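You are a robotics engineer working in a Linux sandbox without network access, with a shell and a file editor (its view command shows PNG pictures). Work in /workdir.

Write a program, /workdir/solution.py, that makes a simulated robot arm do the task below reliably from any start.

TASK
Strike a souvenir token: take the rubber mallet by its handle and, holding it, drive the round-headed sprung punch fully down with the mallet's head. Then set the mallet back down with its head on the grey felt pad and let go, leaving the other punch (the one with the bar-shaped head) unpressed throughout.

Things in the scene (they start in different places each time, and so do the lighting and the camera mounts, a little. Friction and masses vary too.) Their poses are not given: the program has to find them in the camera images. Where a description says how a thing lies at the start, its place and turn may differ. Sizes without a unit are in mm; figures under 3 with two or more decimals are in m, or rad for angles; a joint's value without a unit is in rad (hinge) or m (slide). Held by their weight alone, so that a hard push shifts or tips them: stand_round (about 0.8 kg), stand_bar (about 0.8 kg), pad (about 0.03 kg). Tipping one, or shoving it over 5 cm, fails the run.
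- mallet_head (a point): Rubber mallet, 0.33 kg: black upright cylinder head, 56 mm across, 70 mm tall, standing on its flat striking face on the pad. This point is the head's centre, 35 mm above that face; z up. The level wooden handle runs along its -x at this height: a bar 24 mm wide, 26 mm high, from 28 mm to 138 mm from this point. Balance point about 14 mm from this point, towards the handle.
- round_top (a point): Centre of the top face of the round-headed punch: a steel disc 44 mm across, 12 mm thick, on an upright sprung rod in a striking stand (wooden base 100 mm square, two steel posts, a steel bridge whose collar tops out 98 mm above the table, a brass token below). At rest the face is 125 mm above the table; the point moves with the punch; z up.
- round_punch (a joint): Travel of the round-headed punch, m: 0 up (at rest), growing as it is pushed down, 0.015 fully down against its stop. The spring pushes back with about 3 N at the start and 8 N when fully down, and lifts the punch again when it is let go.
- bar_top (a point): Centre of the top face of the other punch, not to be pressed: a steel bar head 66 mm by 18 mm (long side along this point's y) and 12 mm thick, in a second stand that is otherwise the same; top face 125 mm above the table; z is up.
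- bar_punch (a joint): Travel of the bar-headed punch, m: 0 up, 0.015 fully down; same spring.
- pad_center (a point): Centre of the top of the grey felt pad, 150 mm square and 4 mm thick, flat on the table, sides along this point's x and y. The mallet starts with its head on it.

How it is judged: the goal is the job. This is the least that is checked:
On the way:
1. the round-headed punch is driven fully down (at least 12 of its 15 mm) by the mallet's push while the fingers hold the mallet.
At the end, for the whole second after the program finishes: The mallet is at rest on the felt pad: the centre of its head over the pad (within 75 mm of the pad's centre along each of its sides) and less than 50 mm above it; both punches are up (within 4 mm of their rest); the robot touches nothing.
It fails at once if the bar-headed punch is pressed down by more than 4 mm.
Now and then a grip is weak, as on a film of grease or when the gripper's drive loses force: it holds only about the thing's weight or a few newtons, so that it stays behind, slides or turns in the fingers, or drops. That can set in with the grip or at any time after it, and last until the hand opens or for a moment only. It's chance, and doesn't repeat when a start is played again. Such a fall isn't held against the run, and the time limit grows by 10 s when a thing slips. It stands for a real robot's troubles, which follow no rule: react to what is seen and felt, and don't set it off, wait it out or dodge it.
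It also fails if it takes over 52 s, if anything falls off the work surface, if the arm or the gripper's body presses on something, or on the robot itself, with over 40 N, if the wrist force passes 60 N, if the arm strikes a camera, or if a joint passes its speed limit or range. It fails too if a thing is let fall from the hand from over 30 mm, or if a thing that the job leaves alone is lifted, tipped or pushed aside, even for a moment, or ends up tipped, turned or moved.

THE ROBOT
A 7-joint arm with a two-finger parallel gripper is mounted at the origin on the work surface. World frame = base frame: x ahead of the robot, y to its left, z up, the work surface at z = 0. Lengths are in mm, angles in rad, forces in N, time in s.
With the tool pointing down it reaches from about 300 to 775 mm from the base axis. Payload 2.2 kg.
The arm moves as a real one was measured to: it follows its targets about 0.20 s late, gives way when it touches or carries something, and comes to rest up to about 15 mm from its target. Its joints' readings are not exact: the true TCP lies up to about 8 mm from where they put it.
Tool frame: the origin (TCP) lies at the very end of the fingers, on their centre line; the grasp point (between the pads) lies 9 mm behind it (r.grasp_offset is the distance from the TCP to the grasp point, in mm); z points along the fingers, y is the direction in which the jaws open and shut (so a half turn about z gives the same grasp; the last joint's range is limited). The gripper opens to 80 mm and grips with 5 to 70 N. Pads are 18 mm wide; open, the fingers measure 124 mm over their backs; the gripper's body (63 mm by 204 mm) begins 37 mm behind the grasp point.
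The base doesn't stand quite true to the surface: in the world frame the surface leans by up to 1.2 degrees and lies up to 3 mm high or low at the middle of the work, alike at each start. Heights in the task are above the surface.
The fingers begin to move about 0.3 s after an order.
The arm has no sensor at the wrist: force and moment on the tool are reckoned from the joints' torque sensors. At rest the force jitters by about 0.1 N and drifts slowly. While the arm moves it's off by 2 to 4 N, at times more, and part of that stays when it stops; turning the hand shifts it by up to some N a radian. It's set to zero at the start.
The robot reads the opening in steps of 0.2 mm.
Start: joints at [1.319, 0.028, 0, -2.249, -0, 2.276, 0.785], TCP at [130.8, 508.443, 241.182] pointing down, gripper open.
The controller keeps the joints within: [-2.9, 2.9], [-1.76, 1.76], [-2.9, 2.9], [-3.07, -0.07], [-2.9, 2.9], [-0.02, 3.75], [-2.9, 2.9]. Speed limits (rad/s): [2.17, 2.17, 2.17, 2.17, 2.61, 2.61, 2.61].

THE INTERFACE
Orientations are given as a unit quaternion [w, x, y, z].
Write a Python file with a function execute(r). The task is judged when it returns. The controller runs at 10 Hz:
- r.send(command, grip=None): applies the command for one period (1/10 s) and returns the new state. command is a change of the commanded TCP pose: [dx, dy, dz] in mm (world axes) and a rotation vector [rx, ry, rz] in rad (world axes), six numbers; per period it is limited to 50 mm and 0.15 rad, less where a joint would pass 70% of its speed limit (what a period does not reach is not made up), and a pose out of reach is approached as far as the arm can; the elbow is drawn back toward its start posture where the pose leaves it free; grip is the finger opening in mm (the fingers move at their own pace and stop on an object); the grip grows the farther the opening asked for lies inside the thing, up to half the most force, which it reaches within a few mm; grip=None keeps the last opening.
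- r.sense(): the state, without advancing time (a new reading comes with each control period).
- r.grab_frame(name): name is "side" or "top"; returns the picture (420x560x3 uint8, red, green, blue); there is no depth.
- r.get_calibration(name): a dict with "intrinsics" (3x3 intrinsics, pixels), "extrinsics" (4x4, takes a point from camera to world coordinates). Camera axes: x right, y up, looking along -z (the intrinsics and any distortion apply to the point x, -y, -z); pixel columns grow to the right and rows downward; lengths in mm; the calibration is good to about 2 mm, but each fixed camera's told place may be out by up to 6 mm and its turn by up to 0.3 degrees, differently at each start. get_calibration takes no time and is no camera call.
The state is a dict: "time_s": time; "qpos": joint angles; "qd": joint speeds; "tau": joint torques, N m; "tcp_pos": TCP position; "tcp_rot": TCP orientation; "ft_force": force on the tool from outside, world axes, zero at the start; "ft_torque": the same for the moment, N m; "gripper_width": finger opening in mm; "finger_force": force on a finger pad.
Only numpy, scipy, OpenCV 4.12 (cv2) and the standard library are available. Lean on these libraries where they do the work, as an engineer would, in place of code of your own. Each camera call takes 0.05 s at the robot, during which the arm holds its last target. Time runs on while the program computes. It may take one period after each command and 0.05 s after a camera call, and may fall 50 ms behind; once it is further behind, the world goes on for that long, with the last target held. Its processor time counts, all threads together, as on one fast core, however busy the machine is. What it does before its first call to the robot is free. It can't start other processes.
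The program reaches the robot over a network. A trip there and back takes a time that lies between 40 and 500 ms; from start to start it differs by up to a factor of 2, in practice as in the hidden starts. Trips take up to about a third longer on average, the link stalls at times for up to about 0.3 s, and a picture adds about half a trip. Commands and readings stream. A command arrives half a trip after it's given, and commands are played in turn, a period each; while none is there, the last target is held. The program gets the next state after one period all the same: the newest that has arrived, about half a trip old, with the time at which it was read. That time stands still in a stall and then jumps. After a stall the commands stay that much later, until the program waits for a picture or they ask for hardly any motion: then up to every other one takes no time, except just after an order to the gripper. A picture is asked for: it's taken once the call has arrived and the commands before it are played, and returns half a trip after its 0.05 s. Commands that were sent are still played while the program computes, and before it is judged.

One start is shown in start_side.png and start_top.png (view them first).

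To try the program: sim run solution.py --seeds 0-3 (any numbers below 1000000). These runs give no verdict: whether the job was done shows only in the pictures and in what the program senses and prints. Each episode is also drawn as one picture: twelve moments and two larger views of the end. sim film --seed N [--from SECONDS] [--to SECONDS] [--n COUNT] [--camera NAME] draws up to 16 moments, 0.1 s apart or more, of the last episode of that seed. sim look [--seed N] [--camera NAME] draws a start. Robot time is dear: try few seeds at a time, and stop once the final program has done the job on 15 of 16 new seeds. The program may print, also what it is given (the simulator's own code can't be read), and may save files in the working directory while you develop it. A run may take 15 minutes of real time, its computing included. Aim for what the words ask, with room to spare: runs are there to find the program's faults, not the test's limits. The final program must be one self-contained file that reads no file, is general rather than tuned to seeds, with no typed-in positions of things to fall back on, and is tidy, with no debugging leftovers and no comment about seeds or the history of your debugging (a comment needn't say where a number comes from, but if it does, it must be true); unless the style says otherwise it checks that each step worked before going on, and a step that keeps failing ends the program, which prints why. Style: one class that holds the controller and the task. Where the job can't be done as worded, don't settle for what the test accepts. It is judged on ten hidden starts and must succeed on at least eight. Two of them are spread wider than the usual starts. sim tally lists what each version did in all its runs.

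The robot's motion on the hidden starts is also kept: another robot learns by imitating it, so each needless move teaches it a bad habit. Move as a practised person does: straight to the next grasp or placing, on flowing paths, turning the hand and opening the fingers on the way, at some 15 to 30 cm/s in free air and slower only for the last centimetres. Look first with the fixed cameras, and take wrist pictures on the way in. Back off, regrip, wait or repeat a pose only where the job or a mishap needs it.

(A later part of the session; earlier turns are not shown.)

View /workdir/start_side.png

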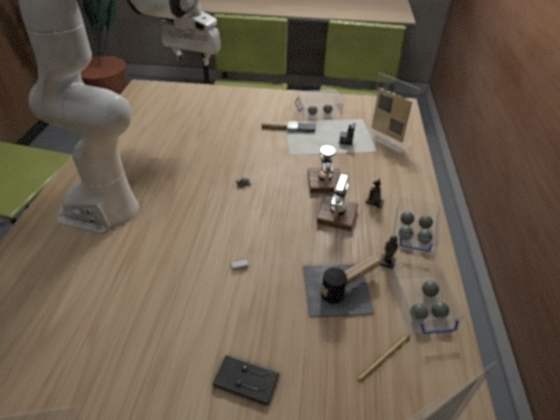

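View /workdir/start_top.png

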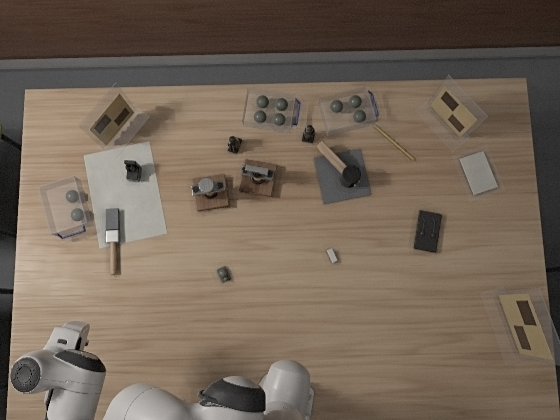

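```bash
cd /workdir; cat > exp_ctl.py <<'E'
UP=np.array([0,0,1.]);SIDE_TRUST=np.array([.6,.4,0,0,0,0]);VIEW_WEIGHT={"top":1,"side":.5}
class T:
    def __init__(self,r):
        cv2.setNumThreads(1)
        self.r=r
        self.parts=dict(pad=self.prism(self.rectangle(150,150),0,4),base=self.prism(self.rectangle(100,100),0,BASE_TOP),bridge=self.prism(self.rectangle(*BRIDGE_SIZE),BRIDGE_TOP-10,BRIDGE_TOP),
          disc=self.prism(self.circle(22),124,125),bar=self.prism(self.rectangle(*BAR_SIZE),124,125),head=self.prism(self.circle(28),-35,35),handle=self.prism(self.rectangle(110,24,-83),-13,13))
        self.cameras={n:(lambda cal:cal['intrinsics']@np.diag([1,-1,-1])@np.linalg.inv(cal['extrinsics'])[:3])(r.get_calibration(n)) for n in ('top','side')}
        self.state=r.sense(); self.goal=self.pose(); self.sent=self.goal.copy(); self.trim=np.zeros(4)
    def pose(self):
        x=Rotation.from_quat(self.state['tcp_rot'],scalar_first=True).as_matrix()[:,0]
        return np.r_[self.state['tcp_pos'],np.arctan2(x[1],x[0])]
    def step(self,goal,grip=None):
        self.goal=np.array(goal); d=self.goal+self.trim-self.sent; self.sent=self.sent+d
        self.state=self.r.send([*d[:3],0,0,d[3]],grip)
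    def move(self,legs,grip=None):
        pts=[self.goal]; ts=[0]
        for p,v in legs:
            ts.append(ts[-1]+max(np.linalg.norm((p-pts[-1])[:3])/v,abs(p[3]-pts[-1][3])/1.1)); pts.append(p)
        t=np.arange(-0.2,ts[-1]+0.35,0.1)
        path=gaussian_filter1d(np.array([np.interp(t,ts,c) for c in np.array(pts).T]).T,1.3,axis=0,mode='nearest',radius=3)
        for p in path: self.step(p,grip)
    def wait(self,n,grip=None):
        for _ in range(n): self.step(self.goal,grip)
    def fix(self):
        self.wait(6)
        for _ in range(8):
            self.trim[:3]+=0.25*(self.goal-self.pose())[:3]; self.wait(1)
    def run(self):
        v=self.survey(); m=self.find_mallet(v)
        az=np.arctan2(m[1],m[0]); yaw=az+.5+(m[3]-az-.5+np.pi/2)%np.pi-np.pi/2
        u=np.array([np.cos(m[3]),np.sin(m[3])]); Z=np.array([0,0,1,0.])
        g=np.r_[m[:2]-52*u,39+2-8.8,yaw]; print(m,g,self.round_stand)
        self.move([(g+130*Z,280),(g+50*Z,150)],64); self.fix(); self.move([(g,50)]); self.wait(6); self.look(); self.wait(14,0)
        p=np.r_[self.round_stand[:2]-47*u,g[2]+121,yaw]; h=g.copy(); h[2]=p[2]+50
        self.move([(h,200),(p+50*Z,250),(p+20*Z,100)]); self.fix(); self.look(); f=self.state['ft_force'][2]
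        for i in range(35):
            self.step(self.goal-3*Z)
            if self.state['ft_force'][2]-f>15: break
        self.wait(5); self.look()
        self.move([(p+50*Z,150),(h,250),(g+20*Z,150)]); self.fix(); f=self.state['ft_force'][2]
        for i in range(20):
            self.step(self.goal-3*Z)
            if self.state['ft_force'][2]-f>6: break
        self.wait(10,64); self.move([(g+100*Z,150)])
E
cat > logw.py <<'E'

import pickle, hashlib, traceback
class Log:
    def __init__(s,r): s.r=r; s.rows=[]; s.frames=[]; s.grasp_offset=r.grasp_offset; s.task=None
    def __getattr__(s,n): return getattr(s.r,n)
    def send(s,c,grip=None):
        grip=HOOK(s,grip)
        st=s.r.send(c,grip); s.rows.append(dict(st,cmd=np.array(c),grip=grip,goal=s.task.goal.copy(),sent=s.task.sent.copy(),phase='/'.join(f.name for f in traceback.extract_stack(limit=6)[:-2] if f.name not in('run','execute','<module>','main'))[-26:])); return st
    def grab_frame(s,n):
        f=s.r.grab_frame(n); s.frames.append((n,s.r.sense()['time_s'],f)); return f
def HOOK(s,g): return g
def execute(r):
    L=Log(r); t=CLS(L); L.task=t
    try: t.run()
    finally:
        cal={n:r.get_calibration(n) for n in('top','side')}
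        h=hashlib.md5(repr(cal['top']['extrinsics']).encode()).hexdigest()[:8]; print('KEY',h)
        pickle.dump(dict(rows=L.rows,frames=L.frames,cal=cal,cams=t.cameras),open(f'logs/{h}.pkl','wb'))
E
cat > ren.py <<'E'
import re,os,sys
t=sys.stdin.read(); print(re.sub(r' *KEY \w+\n','',t).replace(" (forces smoothed over 0.04 s; joint_speed as a share of its limit)",""))
for blk in re.split(r'(?m)^(?=seed \d+)',t):
    m=re.match(r'seed (\d+):.*?KEY (\w+)',blk,re.S)
    if m and os.path.exists(f'logs/{m[2]}.pkl'): os.rename(f'logs/{m[2]}.pkl',f'logs/s{m[1]}.pkl')
E
cat > show.py <<'E'
import pickle,sys,numpy as np
from scipy.spatial.transform import Rotation as R
d=pickle.load(open(f'logs/s{sys.argv[1]}.pkl','rb')); a,b,k=[float(x) for x in (sys.argv[2:]+['0','99','1'][len(sys.argv)-2:])]
f=lambda v,p=1:' '.join(f'{x:.{p}f}' for x in v)
for r in d['rows'][::int(k)]:
    if a<=r['time_s']<=b:
        z=R.from_quat(r['tcp_rot'],scalar_first=True).as_matrix()[:2,2]
        print(f"{r['time_s']:.2f} p",f(r['tcp_pos']),'|g-p',f(r['goal'][:3]-r['tcp_pos'],0),'|s-p',f(r['sent'][:3]-r['tcp_pos'],0),'|tilt',f(np.degrees(z)),'|F',f(r['ft_force']),'|M',f(r['ft_torque'][:2],2),'|w %.1f %.0f'%(r['gripper_width'],r['finger_force']),r['phase'][-14:])
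E
mkdir -p logs; (cat head.py exp_ctl.py vision.py; echo CLS=T; cat logw.py) > exp.py; sim run exp.py --seeds 0 | python3 ren.py; python3 show.py 0
```

```text
seed 0: ran (26.64 s, 0.42 s of it while the program computed)
  peaks: {'wrist_N': 13.75, 'joint_speed': 0.33}
  printed:
    [513.4684576  124.57361309  39.           4.89375834   0.
       0.        ] [504.0888721  175.72068901  32.2          1.75216569] [654.17104515 -31.83851065   0.          -0.86453469   0.
       0.        ]
seed 0 drawn, picture: /workdir/pics/film_25_0.png
1 run

0.78 p 130.8 508.4 241.6 |g-p 0 -0 -0 |s-p 0 -0 -0 |tilt 0.0 0.0 |F -0.1 -0.0 -0.0 |M -0.01 0.01 |w 80.5 0 move
0.89 p 130.8 508.4 241.6 |g-p 3 -3 -1 |s-p 3 -3 -1 |tilt 0.0 0.0 |F 0.0 -0.1 -0.0 |M -0.01 0.00 |w 80.5 0 move
0.99 p 131.0 508.4 241.6 |g-p 10 -9 -2 |s-p 10 -9 -2 |tilt 0.0 0.0 |F 0.2 0.1 -0.1 |M -0.00 -0.05 |w 80.5 0 move
1.09 p 132.1 507.8 241.3 |g-p 22 -20 -5 |s-p 22 -20 -5 |tilt 0.0 0.0 |F -0.4 0.1 0.2 |M -0.00 0.03 |w 79.3 0 move
1.19 p 135.7 505.2 239.5 |g-p 37 -34 -7 |s-p 37 -34 -7 |tilt -0.0 -0.2 |F -1.0 1.4 0.1 |M 0.22 0.09 |w 71.3 0 move
1.29 p 144.8 498.4 235.8 |g-p 48 -45 -7 |s-p 48 -45 -7 |tilt -0.2 -0.7 |F -2.7 0.5 0.7 |M 0.06 0.39 |w 65.0 0 move
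1.39 p 161.0 487.1 231.0 |g-p 52 -52 -7 |s-p 52 -52 -7 |tilt -0.3 -1.0 |F -1.5 2.4 -2.1 |M 0.33 0.08 |w 64.1 0 move
1.49 p 182.3 471.4 226.0 |g-p 52 -55 -6 |s-p 52 -55 -6 |tilt -0.4 -1.1 |F -1.0 1.0 -1.0 |M 0.13 0.10 |w 64.0 0 move
1.59 p 205.4 452.9 221.5 |g-p 49 -55 -6 |s-p 49 -55 -6 |tilt -0.6 -1.1 |F -0.9 1.7 -0.6 |M 0.27 0.11 |w 64.0 0 move
1.69 p 227.6 433.3 217.3 |g-p 48 -54 -7 |s-p 48 -54 -7 |tilt -0.7 -1.1 |F -2.0 0.4 -0.9 |M 0.09 0.30 |w 64.0 0 move
1.79 p 248.5 413.9 213.4 |g-p 47 -53 -7 |s-p 47 -53 -7 |tilt -0.9 -0.9 |F -1.1 0.9 -0.8 |M 0.15 0.11 |w 64.0 0 move
1.89 p 268.4 394.8 209.6 |g-p 48 -52 -8 |s-p 48 -52 -8 |tilt -1.0 -0.7 |F -0.8 1.3 -0.8 |M 0.21 0.08 |w 64.0 0 move
1.99 p 288.2 375.8 205.7 |g-p 49 -51 -8 |s-p 49 -51 -8 |tilt -1.0 -0.6 |F -1.2 1.0 -1.3 |M 0.13 0.11 |w 64.0 0 move
2.09 p 307.9 356.7 202.0 |g-p 50 -51 -9 |s-p 50 -51 -9 |tilt -1.1 -0.4 |F -2.1 1.3 -1.7 |M 0.19 0.27 |w 64.0 0 move
2.19 p 327.3 337.2 199.4 |g-p 51 -50 -10 |s-p 51 -50 -10 |tilt -1.0 -0.2 |F -1.5 0.5 -0.0 |M 0.08 0.21 |w 64.0 0 move
2.29 p 346.5 317.4 197.6 |g-p 53 -48 -13 |s-p 53 -48 -13 |tilt -0.9 0.1 |F -2.7 1.5 -0.4 |M 0.23 0.40 |w 64.0 0 move
2.39 p 365.5 297.5 195.2 |g-p 54 -47 -15 |s-p 54 -47 -15 |tilt -0.7 0.2 |F -2.6 1.0 -0.8 |M 0.15 0.38 |w 64.0 0 move
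2.49 p 383.5 276.8 191.0 |g-p 57 -44 -15 |s-p 57 -44 -15 |tilt -0.4 0.2 |F -2.3 -0.2 -2.0 |M -0.07 0.25 |w 64.0 0 move
2.59 p 401.5 256.2 186.5 |g-p 59 -42 -15 |s-p 59 -42 -15 |tilt -0.2 -0.0 |F -2.5 1.1 -0.9 |M 0.18 0.34 |w 64.0 0 move
2.69 p 420.3 236.7 182.7 |g-p 59 -39 -17 |s-p 59 -39 -17 |tilt 0.0 -0.2 |F -3.6 -0.1 -0.8 |M -0.04 0.55 |w 64.0 0 move
2.79 p 439.3 218.5 179.2 |g-p 54 -33 -21 |s-p 54 -33 -21 |tilt 0.1 -0.2 |F -2.8 0.8 0.0 |M 0.11 0.47 |w 64.0 0 move
2.89 p 457.8 201.6 175.1 |g-p 43 -23 -28 |s-p 43 -23 -28 |tilt 0.1 -0.2 |F -2.2 0.5 0.0 |M 0.11 0.36 |w 64.0 0 move
2.98 p 472.9 187.8 170.0 |g-p 31 -11 -37 |s-p 31 -11 -37 |tilt 0.1 -0.2 |F -2.6 0.6 -0.3 |M 0.13 0.43 |w 64.0 0 move
3.09 p 486.5 175.2 160.9 |g-p 18 1 -42 |s-p 18 1 -42 |tilt 0.1 -0.3 |F -1.9 -0.0 -0.1 |M -0.01 0.34 |w 64.0 0 move
3.19 p 493.3 169.6 149.1 |g-p 11 6 -44 |s-p 11 6 -44 |tilt 0.1 -0.4 |F -2.2 -0.9 0.5 |M -0.12 0.41 |w 64.0 0 move
3.29 p 495.8 168.9 134.8 |g-p 8 7 -41 |s-p 8 7 -41 |tilt 0.1 -0.5 |F -2.9 0.1 0.3 |M 0.02 0.51 |w 64.0 0 move
3.39 p 495.8 170.4 119.6 |g-p 8 5 -33 |s-p 8 5 -33 |tilt -0.0 -0.7 |F -3.4 0.2 -0.1 |M 0.02 0.57 |w 64.0 0 move
3.49 p 495.3 171.9 105.6 |g-p 9 4 -22 |s-p 9 4 -22 |tilt -0.1 -0.8 |F -4.4 1.5 -0.2 |M 0.22 0.76 |w 64.0 0 move
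3.59 p 495.2 172.4 94.5 |g-p 9 3 -12 |s-p 9 3 -12 |tilt -0.2 -1.0 |F -3.1 1.2 -1.3 |M 0.18 0.46 |w 64.0 0 move
3.69 p 495.7 172.3 87.3 |g-p 8 3 -5 |s-p 8 3 -5 |tilt -0.3 -1.1 |F -3.4 0.5 -1.5 |M 0.07 0.51 |w 64.0 0 fix/wait
3.79 p 496.6 172.2 83.9 |g-p 8 4 -2 |s-p 8 4 -2 |tilt -0.4 -1.1 |F -3.1 0.1 -1.2 |M 0.00 0.46 |w 64.0 0 fix/wait
3.89 p 497.4 172.4 83.3 |g-p 7 3 -1 |s-p 7 3 -1 |tilt -0.4 -0.9 |F -3.1 -0.1 -0.7 |M -0.04 0.48 |w 64.0 0 fix/wait
3.99 p 498.1 172.8 83.6 |g-p 6 3 -1 |s-p 6 3 -1 |tilt -0.4 -0.8 |F -3.7 0.4 -0.2 |M 0.03 0.60 |w 64.0 0 fix/wait
4.09 p 498.5 173.2 83.7 |g-p 6 3 -1 |s-p 6 3 -1 |tilt -0.4 -0.6 |F -3.6 0.9 -0.4 |M 0.13 0.56 |w 64.0 0 fix/wait
4.19 p 498.5 173.5 83.6 |g-p 6 2 -1 |s-p 6 2 -1 |tilt -0.4 -0.5 |F -3.5 0.9 -0.5 |M 0.13 0.54 |w 64.0 0 fix/wait
4.29 p 498.5 173.8 83.4 |g-p 6 2 -1 |s-p 7 2 -1 |tilt -0.5 -0.3 |F -3.0 0.7 -0.5 |M 0.07 0.44 |w 64.0 0 fix/wait
4.39 p 498.4 174.1 83.3 |g-p 6 2 -1 |s-p 8 3 -2 |tilt -0.5 -0.2 |F -3.4 0.4 -1.1 |M 0.04 0.49 |w 64.0 0 fix/wait
4.49 p 498.8 174.6 83.4 |g-p 5 1 -1 |s-p 9 3 -2 |tilt -0.5 -0.1 |F -3.1 0.3 -0.7 |M 0.02 0.45 |w 64.0 0 fix/wait
4.59 p 499.7 175.2 83.9 |g-p 4 1 -2 |s-p 10 2 -3 |tilt -0.5 0.1 |F -3.3 0.1 -0.5 |M -0.01 0.51 |w 64.0 0 fix/wait
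4.69 p 500.8 175.8 84.4 |g-p 3 -0 -2 |s-p 10 2 -3 |tilt -0.4 0.2 |F -3.7 0.3 -0.5 |M 0.02 0.57 |w 64.0 0 fix/wait
4.79 p 502.1 176.3 84.5 |g-p 2 -1 -2 |s-p 9 1 -4 |tilt -0.4 0.4 |F -3.9 0.2 -0.8 |M -0.01 0.58 |w 64.0 0 fix/wait
4.89 p 503.3 176.7 84.2 |g-p 1 -1 -2 |s-p 9 1 -4 |tilt -0.3 0.5 |F -3.6 0.3 -0.7 |M 0.00 0.56 |w 64.0 0 fix/wait
4.99 p 504.3 176.8 83.6 |g-p -0 -1 -1 |s-p 8 0 -4 |tilt -0.3 0.5 |F -3.8 0.2 -0.9 |M -0.01 0.58 |w 64.0 0 fix/wait
5.09 p 505.1 176.6 83.0 |g-p -1 -1 -1 |s-p 7 1 -4 |tilt -0.4 0.5 |F -3.7 0.2 -0.7 |M -0.03 0.56 |w 64.0 0 move
5.19 p 505.5 176.4 82.3 |g-p -1 -1 -1 |s-p 7 1 -4 |tilt -0.4 0.5 |F -4.2 -0.5 -0.0 |M -0.12 0.69 |w 64.0 0 move
5.29 p 505.8 176.1 81.8 |g-p -2 -0 -2 |s-p 6 1 -5 |tilt -0.4 0.5 |F -3.9 -0.2 -0.0 |M -0.08 0.62 |w 64.0 0 move
5.39 p 505.8 176.0 81.4 |g-p -2 -0 -5 |s-p 6 1 -8 |tilt -0.5 0.5 |F -3.7 0.2 -0.0 |M -0.03 0.59 |w 64.0 0 move
5.49 p 505.6 176.0 80.6 |g-p -2 -0 -8 |s-p 7 1 -11 |tilt -0.6 0.5 |F -3.5 -0.3 0.0 |M -0.09 0.56 |w 64.0 0 move
5.59 p 505.5 175.9 79.0 |g-p -1 -0 -12 |s-p 7 1 -15 |tilt -0.6 0.5 |F -3.8 -0.1 0.0 |M -0.08 0.57 |w 64.0 0 move
5.69 p 505.3 175.8 76.0 |g-p -1 -0 -14 |s-p 7 1 -17 |tilt -0.6 0.5 |F -3.4 -0.6 -0.2 |M -0.16 0.52 |w 64.0 0 move
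5.79 p 505.1 175.6 71.8 |g-p -1 0 -14 |s-p 7 2 -17 |tilt -0.6 0.5 |F -2.7 0.4 -0.2 |M 0.03 0.42 |w 64.0 0 move
5.89 p 504.8 175.4 66.9 |g-p -1 0 -15 |s-p 7 2 -17 |tilt -0.6 0.4 |F -2.1 0.3 -0.3 |M 0.01 0.29 |w 64.0 0 move
5.99 p 504.7 175.3 61.7 |g-p -1 0 -14 |s-p 7 2 -17 |tilt -0.6 0.4 |F -2.7 0.7 0.2 |M 0.06 0.44 |w 64.0 0 move
6.09 p 504.7 175.2 56.5 |g-p -1 1 -14 |s-p 7 2 -17 |tilt -0.6 0.4 |F -2.7 1.3 -1.4 |M 0.17 0.37 |w 64.0 0 move
6.19 p 504.8 175.1 51.5 |g-p -1 1 -13 |s-p 7 2 -16 |tilt -0.6 0.3 |F -2.3 0.2 -0.3 |M -0.01 0.35 |w 64.0 0 move
6.29 p 504.9 175.1 46.6 |g-p -1 1 -12 |s-p 7 2 -15 |tilt -0.6 0.3 |F -2.4 0.6 -0.5 |M 0.08 0.34 |w 64.0 0 move
6.39 p 505.0 175.0 41.9 |g-p -1 1 -9 |s-p 7 2 -12 |tilt -0.6 0.3 |F -2.1 0.2 -0.1 |M 0.01 0.33 |w 64.0 0 move
6.49 p 505.1 174.9 37.8 |g-p -1 1 -5 |s-p 7 2 -8 |tilt -0.6 0.2 |F -3.0 0.5 0.4 |M 0.04 0.51 |w 64.0 0 move
6.59 p 505.2 174.9 34.6 |g-p -1 1 -2 |s-p 7 2 -5 |tilt -0.6 0.2 |F -3.2 0.6 0.1 |M 0.06 0.51 |w 64.0 0 move
6.69 p 505.5 174.9 32.7 |g-p -1 1 -1 |s-p 7 2 -4 |tilt -0.7 0.2 |F -3.0 1.2 -0.1 |M 0.16 0.48 |w 64.0 0 wait
6.79 p 505.8 174.9 32.0 |g-p -2 1 0 |s-p 6 2 -3 |tilt -0.7 0.2 |F -3.5 1.2 -0.2 |M 0.16 0.57 |w 64.0 0 wait
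6.89 p 506.1 175.0 32.0 |g-p -2 1 0 |s-p 6 2 -3 |tilt -0.6 0.2 |F -3.6 1.4 0.0 |M 0.20 0.58 |w 64.0 0 wait
6.99 p 506.4 175.1 32.1 |g-p -2 1 0 |s-p 6 2 -3 |tilt -0.6 0.2 |F -3.7 1.4 -0.1 |M 0.19 0.60 |w 64.0 0 wait
7.09 p 506.5 175.2 32.2 |g-p -2 1 0 |s-p 6 2 -3 |tilt -0.6 0.2 |F -3.9 1.3 -0.3 |M 0.17 0.60 |w 64.0 0 wait
7.19 p 506.5 175.2 32.2 |g-p -2 1 0 |s-p 6 2 -3 |tilt -0.6 0.2 |F -3.8 1.4 -0.2 |M 0.20 0.60 |w 64.0 0 wait
7.61 p 506.5 175.1 32.1 |g-p -2 1 0 |s-p 6 2 -3 |tilt -0.6 0.2 |F -3.5 1.3 -0.3 |M 0.17 0.54 |w 64.0 0 wait
7.71 p 506.5 175.1 32.1 |g-p -2 1 0 |s-p 6 2 -3 |tilt -0.6 0.2 |F -3.4 1.3 -0.4 |M 0.18 0.52 |w 64.0 0 wait
7.81 p 506.4 175.2 32.1 |g-p -2 1 0 |s-p 6 2 -3 |tilt -0.6 0.2 |F -3.2 1.4 -0.5 |M 0.20 0.49 |w 64.0 0 wait
7.91 p 506.4 175.2 32.1 |g-p -2 0 0 |s-p 6 2 -3 |tilt -0.6 0.2 |F -3.2 1.4 -0.4 |M 0.19 0.48 |w 62.8 0 wait
8.01 p 506.4 175.2 32.1 |g-p -2 1 0 |s-p 6 2 -3 |tilt -0.6 0.2 |F -3.2 1.4 -0.3 |M 0.19 0.49 |w 54.8 0 wait
8.11 p 506.4 175.2 32.0 |g-p -2 1 0 |s-p 6 2 -3 |tilt -0.6 0.2 |F -3.0 1.5 -0.4 |M 0.20 0.47 |w 44.9 0 wait
8.21 p 506.5 175.1 32.0 |g-p -2 1 0 |s-p 6 2 -3 |tilt -0.6 0.2 |F -3.1 1.4 -0.2 |M 0.19 0.48 |w 35.1 0 wait
8.31 p 506.6 175.2 32.1 |g-p -3 1 0 |s-p 6 2 -3 |tilt -0.6 0.2 |F -3.1 1.5 -0.0 |M 0.21 0.49 |w 25.1 0 wait
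8.41 p 506.7 175.3 32.1 |g-p -3 0 0 |s-p 6 2 -3 |tilt -0.6 0.2 |F -3.4 1.1 0.0 |M 0.15 0.49 |w 23.9 35 wait
8.51 p 506.7 175.3 32.1 |g-p -3 0 0 |s-p 6 2 -3 |tilt -0.6 0.2 |F -3.3 1.2 0.1 |M 0.15 0.49 |w 23.9 35 wait
8.61 p 506.7 175.3 32.1 |g-p -3 0 0 |s-p 6 2 -3 |tilt -0.6 0.2 |F -3.5 1.1 0.3 |M 0.14 0.50 |w 23.9 35 wait
8.71 p 506.7 175.3 32.0 |g-p -3 0 0 |s-p 6 2 -3 |tilt -0.6 0.2 |F -3.5 1.1 0.4 |M 0.15 0.51 |w 23.9 35 wait
8.81 p 506.7 175.3 32.0 |g-p -3 0 0 |s-p 6 2 -3 |tilt -0.6 0.2 |F -3.5 1.1 0.6 |M 0.14 0.52 |w 23.9 35 wait
8.91 p 506.7 175.3 32.0 |g-p -3 0 0 |s-p 6 2 -3 |tilt -0.6 0.2 |F -3.6 1.1 0.7 |M 0.13 0.52 |w 23.9 35 wait
9.01 p 506.7 175.3 32.0 |g-p -3 0 1 |s-p 6 2 -2 |tilt -0.6 0.2 |F -3.7 1.1 0.8 |M 0.11 0.55 |w 23.9 35 move
9.11 p 506.6 175.3 32.0 |g-p -3 0 3 |s-p 6 2 -0 |tilt -0.6 0.2 |F -3.8 1.0 0.8 |M 0.10 0.57 |w 23.9 35 move
9.21 p 506.7 175.3 32.0 |g-p -3 0 10 |s-p 6 2 7 |tilt -0.6 0.2 |F -4.0 0.9 0.9 |M 0.09 0.62 |w 23.9 35 move
9.31 p 506.8 175.3 32.1 |g-p -3 0 23 |s-p 5 2 20 |tilt -0.6 0.2 |F -4.3 0.7 0.3 |M 0.06 0.69 |w 23.9 35 move
9.41 p 507.3 175.4 32.4 |g-p -3 0 40 |s-p 5 2 37 |tilt -0.5 0.2 |F -3.8 0.8 -3.2 |M 0.18 0.61 |w 23.9 35 move
9.45 p 507.7 175.6 32.8 |g-p -4 0 59 |s-p 5 2 56 |tilt -0.5 0.2 |F -3.7 0.8 -4.7 |M 0.26 0.60 |w 23.9 35 move
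9.61 p 510.2 176.9 41.7 |g-p -6 -1 70 |s-p 2 0 68 |tilt -0.2 0.3 |F -3.6 -0.5 -5.8 |M 0.03 0.58 |w 23.9 35 move
9.71 p 512.1 178.2 56.1 |g-p -8 -2 76 |s-p 0 -1 73 |tilt -0.3 0.4 |F -3.5 -0.6 -6.2 |M 0.00 0.51 |w 23.9 35 move
9.81 p 514.0 179.5 75.9 |g-p -10 -4 76 |s-p -2 -3 73 |tilt -0.3 0.5 |F -2.1 -0.2 -4.1 |M 0.08 0.36 |w 23.9 35 move
9.91 p 515.4 180.5 98.1 |g-p -10 -6 73 |s-p -2 -5 70 |tilt -0.3 0.7 |F -2.8 0.2 -3.1 |M 0.13 0.51 |w 23.9 35 move
10.01 p 515.8 180.8 120.3 |g-p -7 -11 66 |s-p 1 -9 63 |tilt -0.2 0.8 |F -4.2 0.3 -5.3 |M 0.11 0.61 |w 23.9 35 move
10.11 p 515.8 180.3 141.1 |g-p 1 -19 56 |s-p 9 -18 53 |tilt -0.3 1.0 |F -3.4 1.6 -2.6 |M 0.34 0.61 |w 23.9 35 move
10.21 p 516.6 178.2 159.7 |g-p 13 -31 42 |s-p 21 -30 39 |tilt -0.2 1.0 |F -4.2 0.4 -4.5 |M 0.11 0.60 |w 23.9 35 move
10.31 p 520.0 173.0 174.8 |g-p 25 -44 28 |s-p 33 -42 25 |tilt -0.1 1.1 |F -3.7 1.1 -2.9 |M 0.23 0.59 |w 23.9 35 move
10.41 p 527.2 162.8 185.1 |g-p 34 -52 18 |s-p 42 -50 15 |tilt 0.1 1.1 |F -3.9 2.4 -3.4 |M 0.41 0.57 |w 23.9 35 move
10.51 p 537.6 146.8 191.4 |g-p 40 -55 12 |s-p 48 -53 9 |tilt 0.3 1.0 |F -4.2 2.0 -3.6 |M 0.40 0.69 |w 23.9 35 move
10.61 p 550.3 126.6 195.5 |g-p 44 -53 8 |s-p 52 -52 5 |tilt 0.4 0.9 |F -2.6 0.7 -3.3 |M 0.22 0.44 |w 23.9 35 move
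10.71 p 564.8 105.3 197.4 |g-p 45 -50 6 |s-p 53 -49 3 |tilt 0.6 0.7 |F -3.8 0.4 -2.7 |M 0.18 0.70 |w 23.9 35 move
10.81 p 580.2 84.7 197.6 |g-p 45 -47 4 |s-p 53 -45 1 |tilt 0.6 0.4 |F -3.3 0.4 -3.5 |M 0.20 0.57 |w 23.9 35 move
10.91 p 595.9 65.4 197.0 |g-p 40 -40 2 |s-p 49 -39 -1 |tilt 0.6 0.1 |F -2.4 0.7 -4.8 |M 0.24 0.42 |w 23.9 35 move
11.01 p 611.0 47.6 195.8 |g-p 32 -30 -3 |s-p 40 -28 -6 |tilt 0.6 -0.1 |F -2.6 0.1 -4.9 |M 0.15 0.42 |w 23.9 35 move
11.11 p 624.5 32.3 193.4 |g-p 21 -17 -8 |s-p 29 -16 -11 |tilt 0.6 -0.4 |F -3.3 -1.0 -4.6 |M -0.01 0.55 |w 23.9 35 move
11.21 p 634.9 20.9 188.7 |g-p 11 -6 -10 |s-p 19 -5 -13 |tilt 0.6 -0.6 |F -2.6 -0.2 -4.1 |M 0.11 0.46 |w 23.9 35 move
11.31 p 641.0 14.4 181.5 |g-p 5 0 -6 |s-p 13 1 -9 |tilt 0.4 -0.7 |F -3.0 -0.3 -4.3 |M 0.13 0.51 |w 23.9 35 move
11.41 p 643.2 12.4 173.3 |g-p 2 2 0 |s-p 11 3 -3 |tilt -0.1 -0.8 |F -2.8 0.2 -4.7 |M 0.22 0.48 |w 23.9 35 move
11.51 p 643.6 13.2 166.5 |g-p 2 1 7 |s-p 10 3 4 |tilt -0.6 -0.9 |F -3.0 0.5 -5.2 |M 0.23 0.46 |w 23.9 35 move
11.61 p 643.7 14.8 162.5 |g-p 2 -0 11 |s-p 10 1 8 |tilt -0.9 -0.9 |F -3.1 1.0 -4.2 |M 0.31 0.51 |w 23.9 35 fix/wait
11.71 p 644.1 15.9 161.3 |g-p 2 -2 12 |s-p 10 -0 9 |tilt -0.9 -0.8 |F -2.5 0.6 -4.1 |M 0.24 0.40 |w 23.9 35 fix/wait
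11.81 p 644.6 16.3 161.6 |g-p 1 -2 12 |s-p 9 -0 9 |tilt -0.9 -0.7 |F -2.4 0.5 -4.2 |M 0.21 0.34 |w 23.9 35 fix/wait
11.91 p 645.2 16.2 162.1 |g-p 1 -2 11 |s-p 9 -0 8 |tilt -0.8 -0.7 |F -1.9 0.4 -4.3 |M 0.19 0.26 |w 23.9 35 fix/wait
12.01 p 645.4 16.0 162.3 |g-p 0 -2 11 |s-p 8 -0 8 |tilt -0.8 -0.6 |F -2.0 0.2 -4.7 |M 0.17 0.26 |w 23.9 35 fix/wait
12.11 p 645.5 16.0 162.3 |g-p 0 -2 11 |s-p 8 -0 8 |tilt -0.8 -0.5 |F -2.0 0.3 -4.5 |M 0.17 0.27 |w 23.9 35 fix/wait
12.21 p 645.5 16.1 162.3 |g-p 0 -2 11 |s-p 8 -1 11 |tilt -0.8 -0.4 |F -2.1 0.3 -4.7 |M 0.17 0.27 |w 23.9 35 fix/wait
12.31 p 645.5 16.3 162.3 |g-p 0 -2 11 |s-p 8 -1 13 |tilt -0.8 -0.4 |F -2.5 0.7 -4.7 |M 0.22 0.34 |w 23.9 35 fix/wait
12.41 p 646.0 16.4 162.7 |g-p -0 -2 10 |s-p 8 -2 16 |tilt -0.7 -0.3 |F -3.1 0.6 -4.9 |M 0.21 0.43 |w 23.9 35 fix/wait
12.51 p 647.1 16.2 163.9 |g-p -1 -2 9 |s-p 7 -2 17 |tilt -0.6 -0.3 |F -1.9 0.8 -4.5 |M 0.24 0.27 |w 23.9 35 fix/wait
12.61 p 648.6 15.9 165.4 |g-p -3 -2 8 |s-p 5 -2 18 |tilt -0.4 -0.2 |F -2.1 0.9 -4.5 |M 0.26 0.30 |w 23.9 35 fix/wait
12.71 p 650.1 15.5 166.9 |g-p -4 -1 6 |s-p 3 -2 18 |tilt -0.2 -0.1 |F -2.3 0.9 -4.6 |M 0.26 0.35 |w 23.9 35 fix/wait
12.81 p 651.3 15.1 168.2 |g-p -6 -1 5 |s-p 0 -2 19 |tilt 0.0 -0.1 |F -1.9 1.6 -4.6 |M 0.36 0.29 |w 23.9 35 fix/wait
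12.91 p 652.0 14.8 169.2 |g-p -6 -0 4 |s-p -2 -2 19 |tilt 0.1 -0.0 |F -2.2 0.6 -4.3 |M 0.21 0.36 |w 23.9 35 fix/wait
13.32 p 651.7 14.5 173.7 |g-p -6 -0 -3 |s-p -1 -2 12 |tilt 0.2 0.1 |F -2.9 -0.4 -4.3 |M 0.04 0.47 |w 23.9 35 
13.43 p 651.7 14.6 173.8 |g-p -6 -0 -7 |s-p -1 -2 8 |tilt 0.2 0.1 |F -3.1 -0.1 -4.4 |M 0.08 0.52 |w 23.9 35 
13.53 p 651.7 14.8 173.7 |g-p -6 -0 -10 |s-p -1 -2 5 |tilt 0.2 0.1 |F -3.3 0.1 -4.2 |M 0.12 0.55 |w 23.9 35 
13.62 p 651.7 14.9 173.7 |g-p -6 -1 -12 |s-p -1 -2 3 |tilt 0.1 0.2 |F -3.0 -0.3 -4.3 |M 0.04 0.49 |w 23.9 35 
13.72 p 651.2 14.9 173.1 |g-p -6 -1 -15 |s-p -1 -2 0 |tilt 0.1 0.2 |F -2.6 -0.1 -4.3 |M 0.08 0.39 |w 23.9 35 
13.82 p 650.3 14.9 171.6 |g-p -5 -1 -16 |s-p 0 -2 -1 |tilt -0.1 0.3 |F -2.7 0.2 -4.1 |M 0.13 0.42 |w 23.9 35 
13.93 p 649.3 14.9 169.2 |g-p -4 -1 -17 |s-p 1 -2 -2 |tilt -0.3 0.3 |F -3.5 0.4 -3.4 |M 0.18 0.58 |w 23.9 35 
14.03 p 648.3 14.9 166.3 |g-p -3 -1 -17 |s-p 2 -2 -2 |tilt -0.6 0.3 |F -3.3 1.1 -3.9 |M 0.28 0.52 |w 23.9 35 
14.12 p 647.5 15.0 163.3 |g-p -2 -1 -17 |s-p 3 -2 -2 |tilt -0.9 0.4 |F -3.2 1.2 -3.7 |M 0.29 0.52 |w 23.9 35 
14.22 p 647.1 15.0 160.4 |g-p -1 -1 -17 |s-p 3 -2 -2 |tilt -1.1 0.4 |F -3.6 1.0 -3.3 |M 0.25 0.61 |w 23.9 35 
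14.32 p 647.0 15.0 157.7 |g-p -1 -1 -17 |s-p 3 -2 -2 |tilt -1.1 0.4 |F -3.4 0.4 -3.7 |M 0.15 0.55 |w 23.9 35 
14.43 p 647.1 15.0 154.7 |g-p -1 -1 -18 |s-p 3 -2 -3 |tilt -1.1 0.4 |F -3.2 -0.3 -3.5 |M 0.04 0.51 |w 23.9 35 
14.53 p 647.1 15.1 151.8 |g-p -1 -1 -18 |s-p 3 -2 -3 |tilt -1.1 0.4 |F -3.7 0.1 -1.1 |M -0.06 0.58 |w 23.9 35 
14.62 p 647.8 15.1 150.8 |g-p -2 -1 -20 |s-p 3 -2 -5 |tilt -1.0 0.4 |F -3.9 -0.5 -1.0 |M -0.20 0.59 |w 23.9 35 
14.72 p 648.3 15.0 150.6 |g-p -3 -1 -22 |s-p 2 -2 -7 |tilt -0.8 0.4 |F -4.0 -0.0 -0.8 |M -0.14 0.59 |w 23.9 35 
14.82 p 648.4 15.1 149.5 |g-p -3 -1 -24 |s-p 2 -2 -9 |tilt -0.8 0.5 |F -3.7 0.0 -0.3 |M -0.17 0.55 |w 23.9 35 
14.93 p 648.4 15.1 147.5 |g-p -3 -1 -25 |s-p 2 -2 -10 |tilt -0.7 0.5 |F -3.4 -0.1 0.1 |M -0.22 0.52 |w 23.9 35 
15.03 p 648.4 15.2 145.2 |g-p -3 -1 -26 |s-p 2 -2 -11 |tilt -0.7 0.5 |F -3.9 0.6 1.0 |M -0.14 0.60 |w 23.9 35 
15.12 p 648.6 15.2 143.1 |g-p -3 -1 -27 |s-p 2 -2 -12 |tilt -0.6 0.5 |F -4.8 0.4 2.3 |M -0.21 0.81 |w 23.9 35 
15.22 p 648.8 15.2 141.3 |g-p -3 -1 -28 |s-p 2 -2 -13 |tilt -0.6 0.5 |F -4.6 -0.1 3.1 |M -0.32 0.82 |w 23.9 35 
15.32 p 648.9 15.2 139.4 |g-p -3 -1 -29 |s-p 1 -2 -14 |tilt -0.5 0.5 |F -4.3 -0.0 3.6 |M -0.32 0.80 |w 23.9 35 
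15.43 p 649.0 15.2 137.5 |g-p -3 -1 -30 |s-p 1 -2 -15 |tilt -0.5 0.5 |F -4.3 -0.1 3.6 |M -0.35 0.81 |w 23.9 35 
15.53 p 649.0 15.2 135.6 |g-p -3 -1 -31 |s-p 1 -2 -16 |tilt -0.5 0.5 |F -5.0 -0.3 3.9 |M -0.39 0.93 |w 23.9 35 
15.62 p 649.5 15.2 135.4 |g-p -4 -1 -34 |s-p 1 -2 -19 |tilt -0.4 0.5 |F -4.8 -0.0 7.0 |M -0.40 1.02 |w 23.9 35 
15.72 p 649.6 15.2 135.3 |g-p -4 -1 -37 |s-p 1 -2 -22 |tilt -0.3 0.5 |F -4.7 0.1 8.1 |M -0.39 1.02 |w 23.9 35 
15.82 p 649.9 15.3 135.2 |g-p -4 -1 -40 |s-p 0 -3 -25 |tilt -0.2 0.5 |F -5.4 0.4 9.4 |M -0.36 1.12 |w 23.9 35 
15.93 p 650.4 15.4 134.9 |g-p -5 -1 -43 |s-p -0 -3 -28 |tilt -0.1 0.5 |F -5.6 1.2 10.4 |M -0.23 1.11 |w 23.9 35 
16.02 p 651.0 15.5 134.6 |g-p -5 -1 -45 |s-p -1 -3 -30 |tilt 0.1 0.5 |F -5.6 1.2 12.3 |M -0.23 1.16 |w 23.9 35 
16.12 p 651.6 15.8 134.1 |g-p -6 -1 -45 |s-p -1 -3 -30 |tilt 0.2 0.5 |F -6.2 1.7 13.2 |M -0.15 1.23 |w 23.9 35 wait
16.22 p 652.1 16.4 133.3 |g-p -6 -2 -44 |s-p -2 -4 -29 |tilt 0.3 0.5 |F -5.9 2.0 13.3 |M -0.04 1.13 |w 23.9 35 wait
16.32 p 652.2 17.5 131.8 |g-p -7 -3 -43 |s-p -2 -5 -28 |tilt 0.4 0.5 |F -6.7 2.2 13.4 |M 0.01 1.29 |w 23.9 35 wait
16.40 p 652.2 18.2 130.9 |g-p -6 -4 -42 |s-p -2 -5 -27 |tilt 0.3 0.6 |F -6.8 2.1 12.8 |M -0.01 1.27 |w 23.9 35 wait
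16.52 p 652.0 18.9 129.9 |g-p -6 -5 -41 |s-p -2 -6 -26 |tilt 0.3 0.6 |F -5.6 2.4 12.2 |M 0.04 1.05 |w 23.9 35 wait
16.97 p 652.0 19.1 129.5 |g-p -6 -5 -40 |s-p -2 -6 -25 |tilt 0.3 0.6 |F -5.7 2.6 12.4 |M 0.08 1.07 |w 23.9 35 move
17.07 p 652.0 19.1 129.5 |g-p -6 -5 -38 |s-p -2 -6 -23 |tilt 0.3 0.6 |F -5.6 2.6 12.5 |M 0.08 1.08 |w 23.9 35 move
17.17 p 652.0 19.1 129.5 |g-p -6 -5 -33 |s-p -2 -6 -18 |tilt 0.3 0.6 |F -5.7 2.6 12.6 |M 0.08 1.09 |w 23.9 35 move
17.27 p 652.0 19.1 129.5 |g-p -6 -5 -23 |s-p -2 -6 -8 |tilt 0.3 0.6 |F -5.7 2.7 12.5 |M 0.07 1.08 |w 23.9 35 move
17.37 p 652.1 19.1 129.7 |g-p -6 -5 -10 |s-p -2 -6 5 |tilt 0.3 0.6 |F -5.5 2.1 10.2 |M 0.04 1.04 |w 23.9 35 move
17.46 p 652.2 18.9 130.2 |g-p -7 -5 4 |s-p -2 -6 19 |tilt 0.3 0.7 |F -4.9 1.4 5.1 |M 0.06 0.91 |w 23.9 35 move
17.57 p 652.6 18.8 131.6 |g-p -7 -4 18 |s-p -2 -6 33 |tilt 0.5 0.7 |F -4.7 1.3 0.8 |M 0.10 0.79 |w 23.9 35 move
17.67 p 652.8 18.6 137.1 |g-p -7 -4 27 |s-p -3 -6 42 |tilt 0.5 0.7 |F -4.7 0.9 -0.9 |M 0.10 0.74 |w 23.9 35 move
17.77 p 652.8 18.4 147.0 |g-p -8 -3 31 |s-p -4 -4 46 |tilt 0.5 0.8 |F -3.3 1.4 -4.5 |M 0.27 0.52 |w 23.9 35 move
17.87 p 651.8 17.6 157.4 |g-p -11 2 33 |s-p -6 0 48 |tilt 0.3 0.8 |F -3.2 0.5 -5.4 |M 0.15 0.50 |w 23.9 35 move
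17.97 p 650.8 17.0 168.8 |g-p -17 11 29 |s-p -13 10 44 |tilt 0.1 0.9 |F -2.0 -0.2 -3.9 |M 0.04 0.34 |w 23.9 35 move
18.06 p 649.7 18.2 180.1 |g-p -29 24 22 |s-p -24 23 37 |tilt 0.1 1.0 |F -2.3 0.4 -3.8 |M 0.16 0.41 |w 23.9 35 move
18.17 p 647.7 23.3 192.9 |g-p -42 36 10 |s-p -37 35 25 |tilt 0.1 1.2 |F -1.7 -0.6 -4.8 |M -0.02 0.25 |w 23.9 35 move
18.27 p 643.0 32.7 201.3 |g-p -53 46 2 |s-p -49 44 17 |tilt 0.2 1.4 |F -1.7 -1.5 -3.7 |M -0.16 0.30 |w 23.9 35 move
18.37 p 632.5 47.6 204.8 |g-p -59 49 -2 |s-p -55 48 13 |tilt -0.2 1.5 |F -2.6 -1.9 -2.8 |M -0.22 0.49 |w 23.9 35 move
18.46 p 618.4 65.4 205.3 |g-p -62 51 -2 |s-p -57 49 13 |tilt -0.9 1.5 |F -1.4 -0.8 -3.0 |M -0.04 0.26 |w 23.9 35 move
18.57 p 599.9 88.6 204.9 |g-p -59 46 -2 |s-p -55 44 13 |tilt -1.5 1.4 |F -2.1 0.4 -3.9 |M 0.09 0.30 |w 23.9 35 move
18.67 p 582.5 109.7 204.7 |g-p -57 42 -3 |s-p -52 40 12 |tilt -1.8 1.4 |F -3.2 0.7 -5.1 |M 0.17 0.41 |w 23.9 35 move
18.77 p 565.1 129.5 204.5 |g-p -51 35 -8 |s-p -46 33 7 |tilt -1.9 1.3 |F -2.0 1.1 -4.2 |M 0.24 0.24 |w 23.9 35 move
18.87 p 548.2 147.3 204.2 |g-p -41 25 -16 |s-p -36 23 -1 |tilt -2.0 1.2 |F -2.3 -0.7 -3.5 |M -0.10 0.31 |w 23.9 35 move
18.97 p 533.1 162.2 202.5 |g-p -28 13 -27 |s-p -24 11 -12 |tilt -1.9 1.1 |F -3.0 0.5 -3.3 |M 0.10 0.38 |w 23.9 35 move
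19.07 p 521.3 172.5 197.8 |g-p -17 3 -37 |s-p -12 1 -22 |tilt -1.8 1.0 |F -3.5 0.5 -3.1 |M 0.11 0.46 |w 23.9 35 move
19.17 p 513.5 177.2 189.5 |g-p -9 -1 -43 |s-p -5 -3 -29 |tilt -1.7 1.0 |F -3.4 2.3 -3.6 |M 0.42 0.51 |w 23.9 35 move
19.27 p 508.3 177.0 179.2 |g-p -4 -1 -48 |s-p 0 -3 -33 |tilt -1.5 0.9 |F -3.4 0.9 -3.8 |M 0.21 0.46 |w 23.9 35 move
19.37 p 505.5 175.5 167.1 |g-p -1 0 -51 |s-p 3 -1 -36 |tilt -1.3 0.9 |F -4.5 -0.7 -4.8 |M -0.04 0.62 |w 23.9 35 move
19.47 p 504.2 174.4 153.4 |g-p -0 1 -52 |s-p 5 -0 -37 |tilt -1.3 0.9 |F -2.7 0.8 -3.1 |M 0.23 0.40 |w 23.9 35 move
19.57 p 503.8 173.4 138.5 |g-p 0 2 -52 |s-p 5 1 -37 |tilt -1.2 0.9 |F -2.0 1.0 -3.3 |M 0.27 0.32 |w 23.9 35 move
19.67 p 503.8 172.7 123.3 |g-p 0 3 -51 |s-p 5 1 -36 |tilt -1.3 0.9 |F -3.4 1.0 -2.9 |M 0.25 0.57 |w 23.9 35 move
19.77 p 503.8 172.4 108.3 |g-p 0 3 -46 |s-p 5 2 -31 |tilt -1.3 0.8 |F -2.9 0.5 -3.8 |M 0.18 0.47 |w 23.9 35 move
19.87 p 503.3 172.3 93.7 |g-p 1 3 -38 |s-p 5 2 -23 |tilt -1.3 0.8 |F -3.3 0.4 -4.7 |M 0.20 0.48 |w 23.9 35 move
19.97 p 502.4 172.1 80.7 |g-p 2 4 -28 |s-p 6 2 -13 |tilt -1.3 0.8 |F -3.4 0.8 -3.7 |M 0.25 0.57 |w 23.9 35 move
20.07 p 501.2 171.9 70.4 |g-p 3 4 -18 |s-p 8 2 -3 |tilt -1.4 0.7 |F -2.5 1.5 -4.1 |M 0.37 0.41 |w 23.9 35 move
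20.17 p 500.4 171.7 63.9 |g-p 4 4 -12 |s-p 8 2 3 |tilt -1.5 0.7 |F -2.9 0.8 -4.2 |M 0.24 0.44 |w 23.9 35 fix/wait
20.27 p 500.0 171.6 61.2 |g-p 4 4 -9 |s-p 9 3 6 |tilt -1.5 0.7 |F -3.0 0.3 -4.8 |M 0.13 0.43 |w 23.9 35 fix/wait
20.37 p 500.2 171.6 61.0 |g-p 4 4 -9 |s-p 9 3 6 |tilt -1.4 0.7 |F -3.2 -0.3 -4.1 |M 0.05 0.47 |w 23.9 35 fix/wait
20.47 p 500.6 171.7 61.3 |g-p 3 4 -9 |s-p 8 2 6 |tilt -1.4 0.6 |F -2.4 -0.2 -4.4 |M 0.07 0.32 |w 23.9 35 fix/wait
20.57 p 500.9 171.7 61.5 |g-p 3 4 -9 |s-p 8 2 6 |tilt -1.3 0.6 |F -2.3 -0.1 -4.4 |M 0.07 0.30 |w 23.9 35 fix/wait
20.67 p 501.0 171.7 61.5 |g-p 3 4 -9 |s-p 8 2 6 |tilt -1.3 0.6 |F -2.1 0.0 -4.6 |M 0.09 0.27 |w 23.9 35 fix/wait
20.77 p 501.1 171.6 61.5 |g-p 3 4 -9 |s-p 8 3 3 |tilt -1.3 0.6 |F -2.2 0.1 -4.3 |M 0.11 0.29 |w 23.9 35 fix/wait
20.87 p 501.1 171.6 61.5 |g-p 3 4 -9 |s-p 9 5 1 |tilt -1.3 0.5 |F -2.3 -0.0 -4.4 |M 0.09 0.30 |w 23.9 35 fix/wait
20.97 p 501.1 171.7 61.4 |g-p 3 4 -9 |s-p 10 5 -1 |tilt -1.3 0.5 |F -2.4 -0.0 -4.3 |M 0.10 0.32 |w 23.9 35 fix/wait
21.07 p 501.2 172.3 60.8 |g-p 3 3 -9 |s-p 11 6 -3 |tilt -1.2 0.5 |F -2.6 -0.2 -3.8 |M 0.08 0.38 |w 23.9 35 fix/wait
21.17 p 501.6 173.2 59.3 |g-p 3 3 -7 |s-p 11 6 -3 |tilt -1.2 0.5 |F -2.9 0.2 -3.4 |M 0.13 0.46 |w 23.9 35 fix/wait
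21.27 p 502.0 174.1 57.2 |g-p 2 2 -5 |s-p 11 6 -3 |tilt -1.2 0.4 |F -2.7 0.2 -3.1 |M 0.14 0.46 |w 23.9 35 fix/wait
21.37 p 502.6 175.1 54.8 |g-p 1 1 -3 |s-p 11 5 -2 |tilt -1.2 0.4 |F -3.4 0.9 -2.6 |M 0.25 0.60 |w 23.9 35 fix/wait
21.47 p 503.3 175.8 52.5 |g-p 1 -0 -0 |s-p 11 4 -0 |tilt -1.2 0.4 |F -3.4 1.3 -4.1 |M 0.33 0.51 |w 23.9 35 fix/wait
21.57 p 504.0 176.4 50.6 |g-p 0 -1 -1 |s-p 10 4 -1 |tilt -1.2 0.4 |F -2.8 1.2 -4.9 |M 0.28 0.40 |w 23.9 35 
21.67 p 504.7 176.7 49.2 |g-p -1 -1 -3 |s-p 9 4 -3 |tilt -1.2 0.4 |F -2.6 1.1 -5.1 |M 0.28 0.33 |w 23.9 35 
21.77 p 505.2 176.7 47.8 |g-p -1 -1 -5 |s-p 9 3 -4 |tilt -1.2 0.4 |F -2.3 1.6 -4.2 |M 0.36 0.32 |w 23.9 35 
21.87 p 505.3 176.7 45.6 |g-p -1 -1 -5 |s-p 9 4 -5 |tilt -1.2 0.3 |F -2.7 0.9 -3.4 |M 0.27 0.44 |w 23.9 35 
21.97 p 505.2 176.6 42.8 |g-p -1 -1 -6 |s-p 9 4 -5 |tilt -1.2 0.3 |F -3.5 1.3 -3.9 |M 0.33 0.54 |w 23.9 35 
22.07 p 505.1 176.5 39.7 |g-p -1 -1 -5 |s-p 9 4 -5 |tilt -1.2 0.3 |F -3.0 0.8 -3.2 |M 0.25 0.50 |w 23.9 35 
22.17 p 505.0 176.4 36.6 |g-p -1 -1 -5 |s-p 9 4 -5 |tilt -1.2 0.3 |F -3.1 0.3 -3.8 |M 0.17 0.47 |w 23.9 35 
22.27 p 505.0 176.4 33.5 |g-p -1 -1 -5 |s-p 9 4 -5 |tilt -1.2 0.3 |F -3.6 1.0 -4.1 |M 0.28 0.55 |w 23.9 35 
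22.37 p 505.0 176.4 30.5 |g-p -1 -1 -5 |s-p 9 4 -5 |tilt -1.2 0.3 |F -3.0 1.5 -3.6 |M 0.35 0.48 |w 23.9 35 
22.47 p 505.1 176.4 27.6 |g-p -1 -1 -5 |s-p 9 4 -5 |tilt -1.2 0.3 |F -3.7 1.4 -1.0 |M 0.32 0.60 |w 23.9 35 
22.57 p 505.9 176.7 27.3 |g-p -2 -1 -8 |s-p 8 3 -8 |tilt -1.0 0.3 |F -3.3 0.2 -0.3 |M 0.04 0.56 |w 23.9 35 
22.67 p 506.4 176.9 27.1 |g-p -2 -1 -11 |s-p 8 3 -11 |tilt -0.9 0.3 |F -4.4 -0.2 2.1 |M -0.14 0.77 |w 23.9 35 
22.77 p 506.6 176.9 27.0 |g-p -3 -1 -11 |s-p 7 3 -11 |tilt -0.9 0.3 |F -4.8 -0.1 3.7 |M -0.18 0.87 |w 23.9 35 wait
22.87 p 506.8 177.0 26.9 |g-p -3 -1 -11 |s-p 7 3 -11 |tilt -0.8 0.3 |F -5.0 0.2 5.0 |M -0.20 0.95 |w 23.9 35 wait
22.97 p 506.9 177.0 26.9 |g-p -3 -1 -11 |s-p 7 3 -11 |tilt -0.8 0.3 |F -5.2 -0.0 4.9 |M -0.21 0.96 |w 23.9 35 wait
23.07 p 506.9 177.1 26.8 |g-p -3 -1 -11 |s-p 7 3 -11 |tilt -0.8 0.3 |F -2.8 0.4 0.3 |M 0.02 0.41 |w 24.5 0 wait
23.17 p 507.5 177.2 24.9 |g-p -3 -1 -9 |s-p 7 3 -9 |tilt -0.7 0.3 |F -2.7 0.8 -0.9 |M 0.10 0.36 |w 32.2 0 wait
23.27 p 507.6 177.0 21.9 |g-p -3 -1 -6 |s-p 6 3 -6 |tilt -0.7 0.3 |F -3.8 1.1 -0.5 |M 0.15 0.60 |w 41.9 0 wait
23.36 p 507.7 177.0 20.0 |g-p -4 -1 -4 |s-p 6 3 -4 |tilt -0.7 0.3 |F -3.2 1.0 -0.5 |M 0.12 0.50 |w 51.1 0 wait
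23.47 p 508.0 177.0 19.1 |g-p -4 -1 -3 |s-p 6 3 -3 |tilt -0.7 0.2 |F -3.3 1.0 -0.1 |M 0.14 0.53 |w 61.3 0 wait
23.57 p 508.3 177.1 19.2 |g-p -4 -1 -3 |s-p 6 3 -3 |tilt -0.7 0.2 |F -3.1 0.7 -0.2 |M 0.07 0.48 |w 63.6 0 wait
23.67 p 508.6 177.2 19.3 |g-p -4 -2 -3 |s-p 5 3 -3 |tilt -0.7 0.2 |F -3.3 0.3 -0.2 |M -0.01 0.52 |w 64.0 0 wait
23.77 p 508.7 177.3 19.4 |g-p -5 -2 -3 |s-p 5 3 -3 |tilt -0.7 0.2 |F -3.4 0.2 -0.2 |M -0.01 0.53 |w 64.0 0 move
23.87 p 508.7 177.3 19.4 |g-p -5 -2 -1 |s-p 5 3 -1 |tilt -0.7 0.2 |F -3.5 0.2 -0.2 |M -0.02 0.53 |w 64.0 0 move
23.97 p 508.7 177.3 19.4 |g-p -5 -2 4 |s-p 5 3 4 |tilt -0.7 0.2 |F -3.6 0.3 -0.5 |M -0.01 0.54 |w 64.0 0 move
24.06 p 509.0 177.4 19.6 |g-p -5 -2 14 |s-p 5 3 14 |tilt -0.6 0.2 |F -3.3 -0.0 -1.0 |M -0.04 0.47 |w 64.0 0 move
24.06 p 509.0 177.4 19.6 |g-p -5 -2 27 |s-p 5 3 27 |tilt -0.6 0.2 |F -3.3 -0.0 -1.0 |M -0.04 0.47 |w 64.0 0 move
24.06 p 509.0 177.4 19.6 |g-p -5 -2 42 |s-p 5 3 42 |tilt -0.6 0.2 |F -3.3 -0.0 -1.0 |M -0.04 0.47 |w 64.0 0 move
24.37 p 513.7 179.0 25.5 |g-p -10 -3 51 |s-p 0 1 51 |tilt 0.1 0.4 |F -2.1 -0.9 0.3 |M -0.21 0.35 |w 64.0 0 move
24.47 p 514.9 179.4 27.7 |g-p -11 -4 63 |s-p -1 1 64 |tilt 0.3 0.5 |F -3.7 -0.5 -0.5 |M -0.13 0.59 |w 64.0 0 move
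24.57 p 515.9 179.7 31.9 |g-p -12 -4 74 |s-p -2 0 74 |tilt 0.4 0.5 |F -3.1 1.5 -0.7 |M 0.19 0.53 |w 64.0 0 move
24.67 p 517.4 180.1 41.0 |g-p -13 -4 77 |s-p -3 0 77 |tilt 0.4 0.5 |F -4.3 0.9 -1.2 |M 0.11 0.69 |w 64.0 0 move
24.77 p 519.3 180.6 54.9 |g-p -15 -5 71 |s-p -5 -0 72 |tilt 0.4 0.5 |F -3.8 0.9 -1.5 |M 0.12 0.57 |w 64.0 0 move
24.87 p 521.3 181.1 71.1 |g-p -17 -5 59 |s-p -7 -1 60 |tilt 0.4 0.4 |F -3.5 0.5 -1.1 |M 0.04 0.55 |w 64.0 0 move
24.97 p 522.6 181.5 87.7 |g-p -19 -6 44 |s-p -9 -1 44 |tilt 0.5 0.4 |F -2.5 -0.1 -0.6 |M -0.09 0.37 |w 64.0 0 move
25.07 p 523.4 181.7 102.8 |g-p -19 -6 29 |s-p -9 -2 29 |tilt 0.6 0.4 |F -2.9 0.4 -0.9 |M 0.01 0.46 |w 64.0 0 move
```

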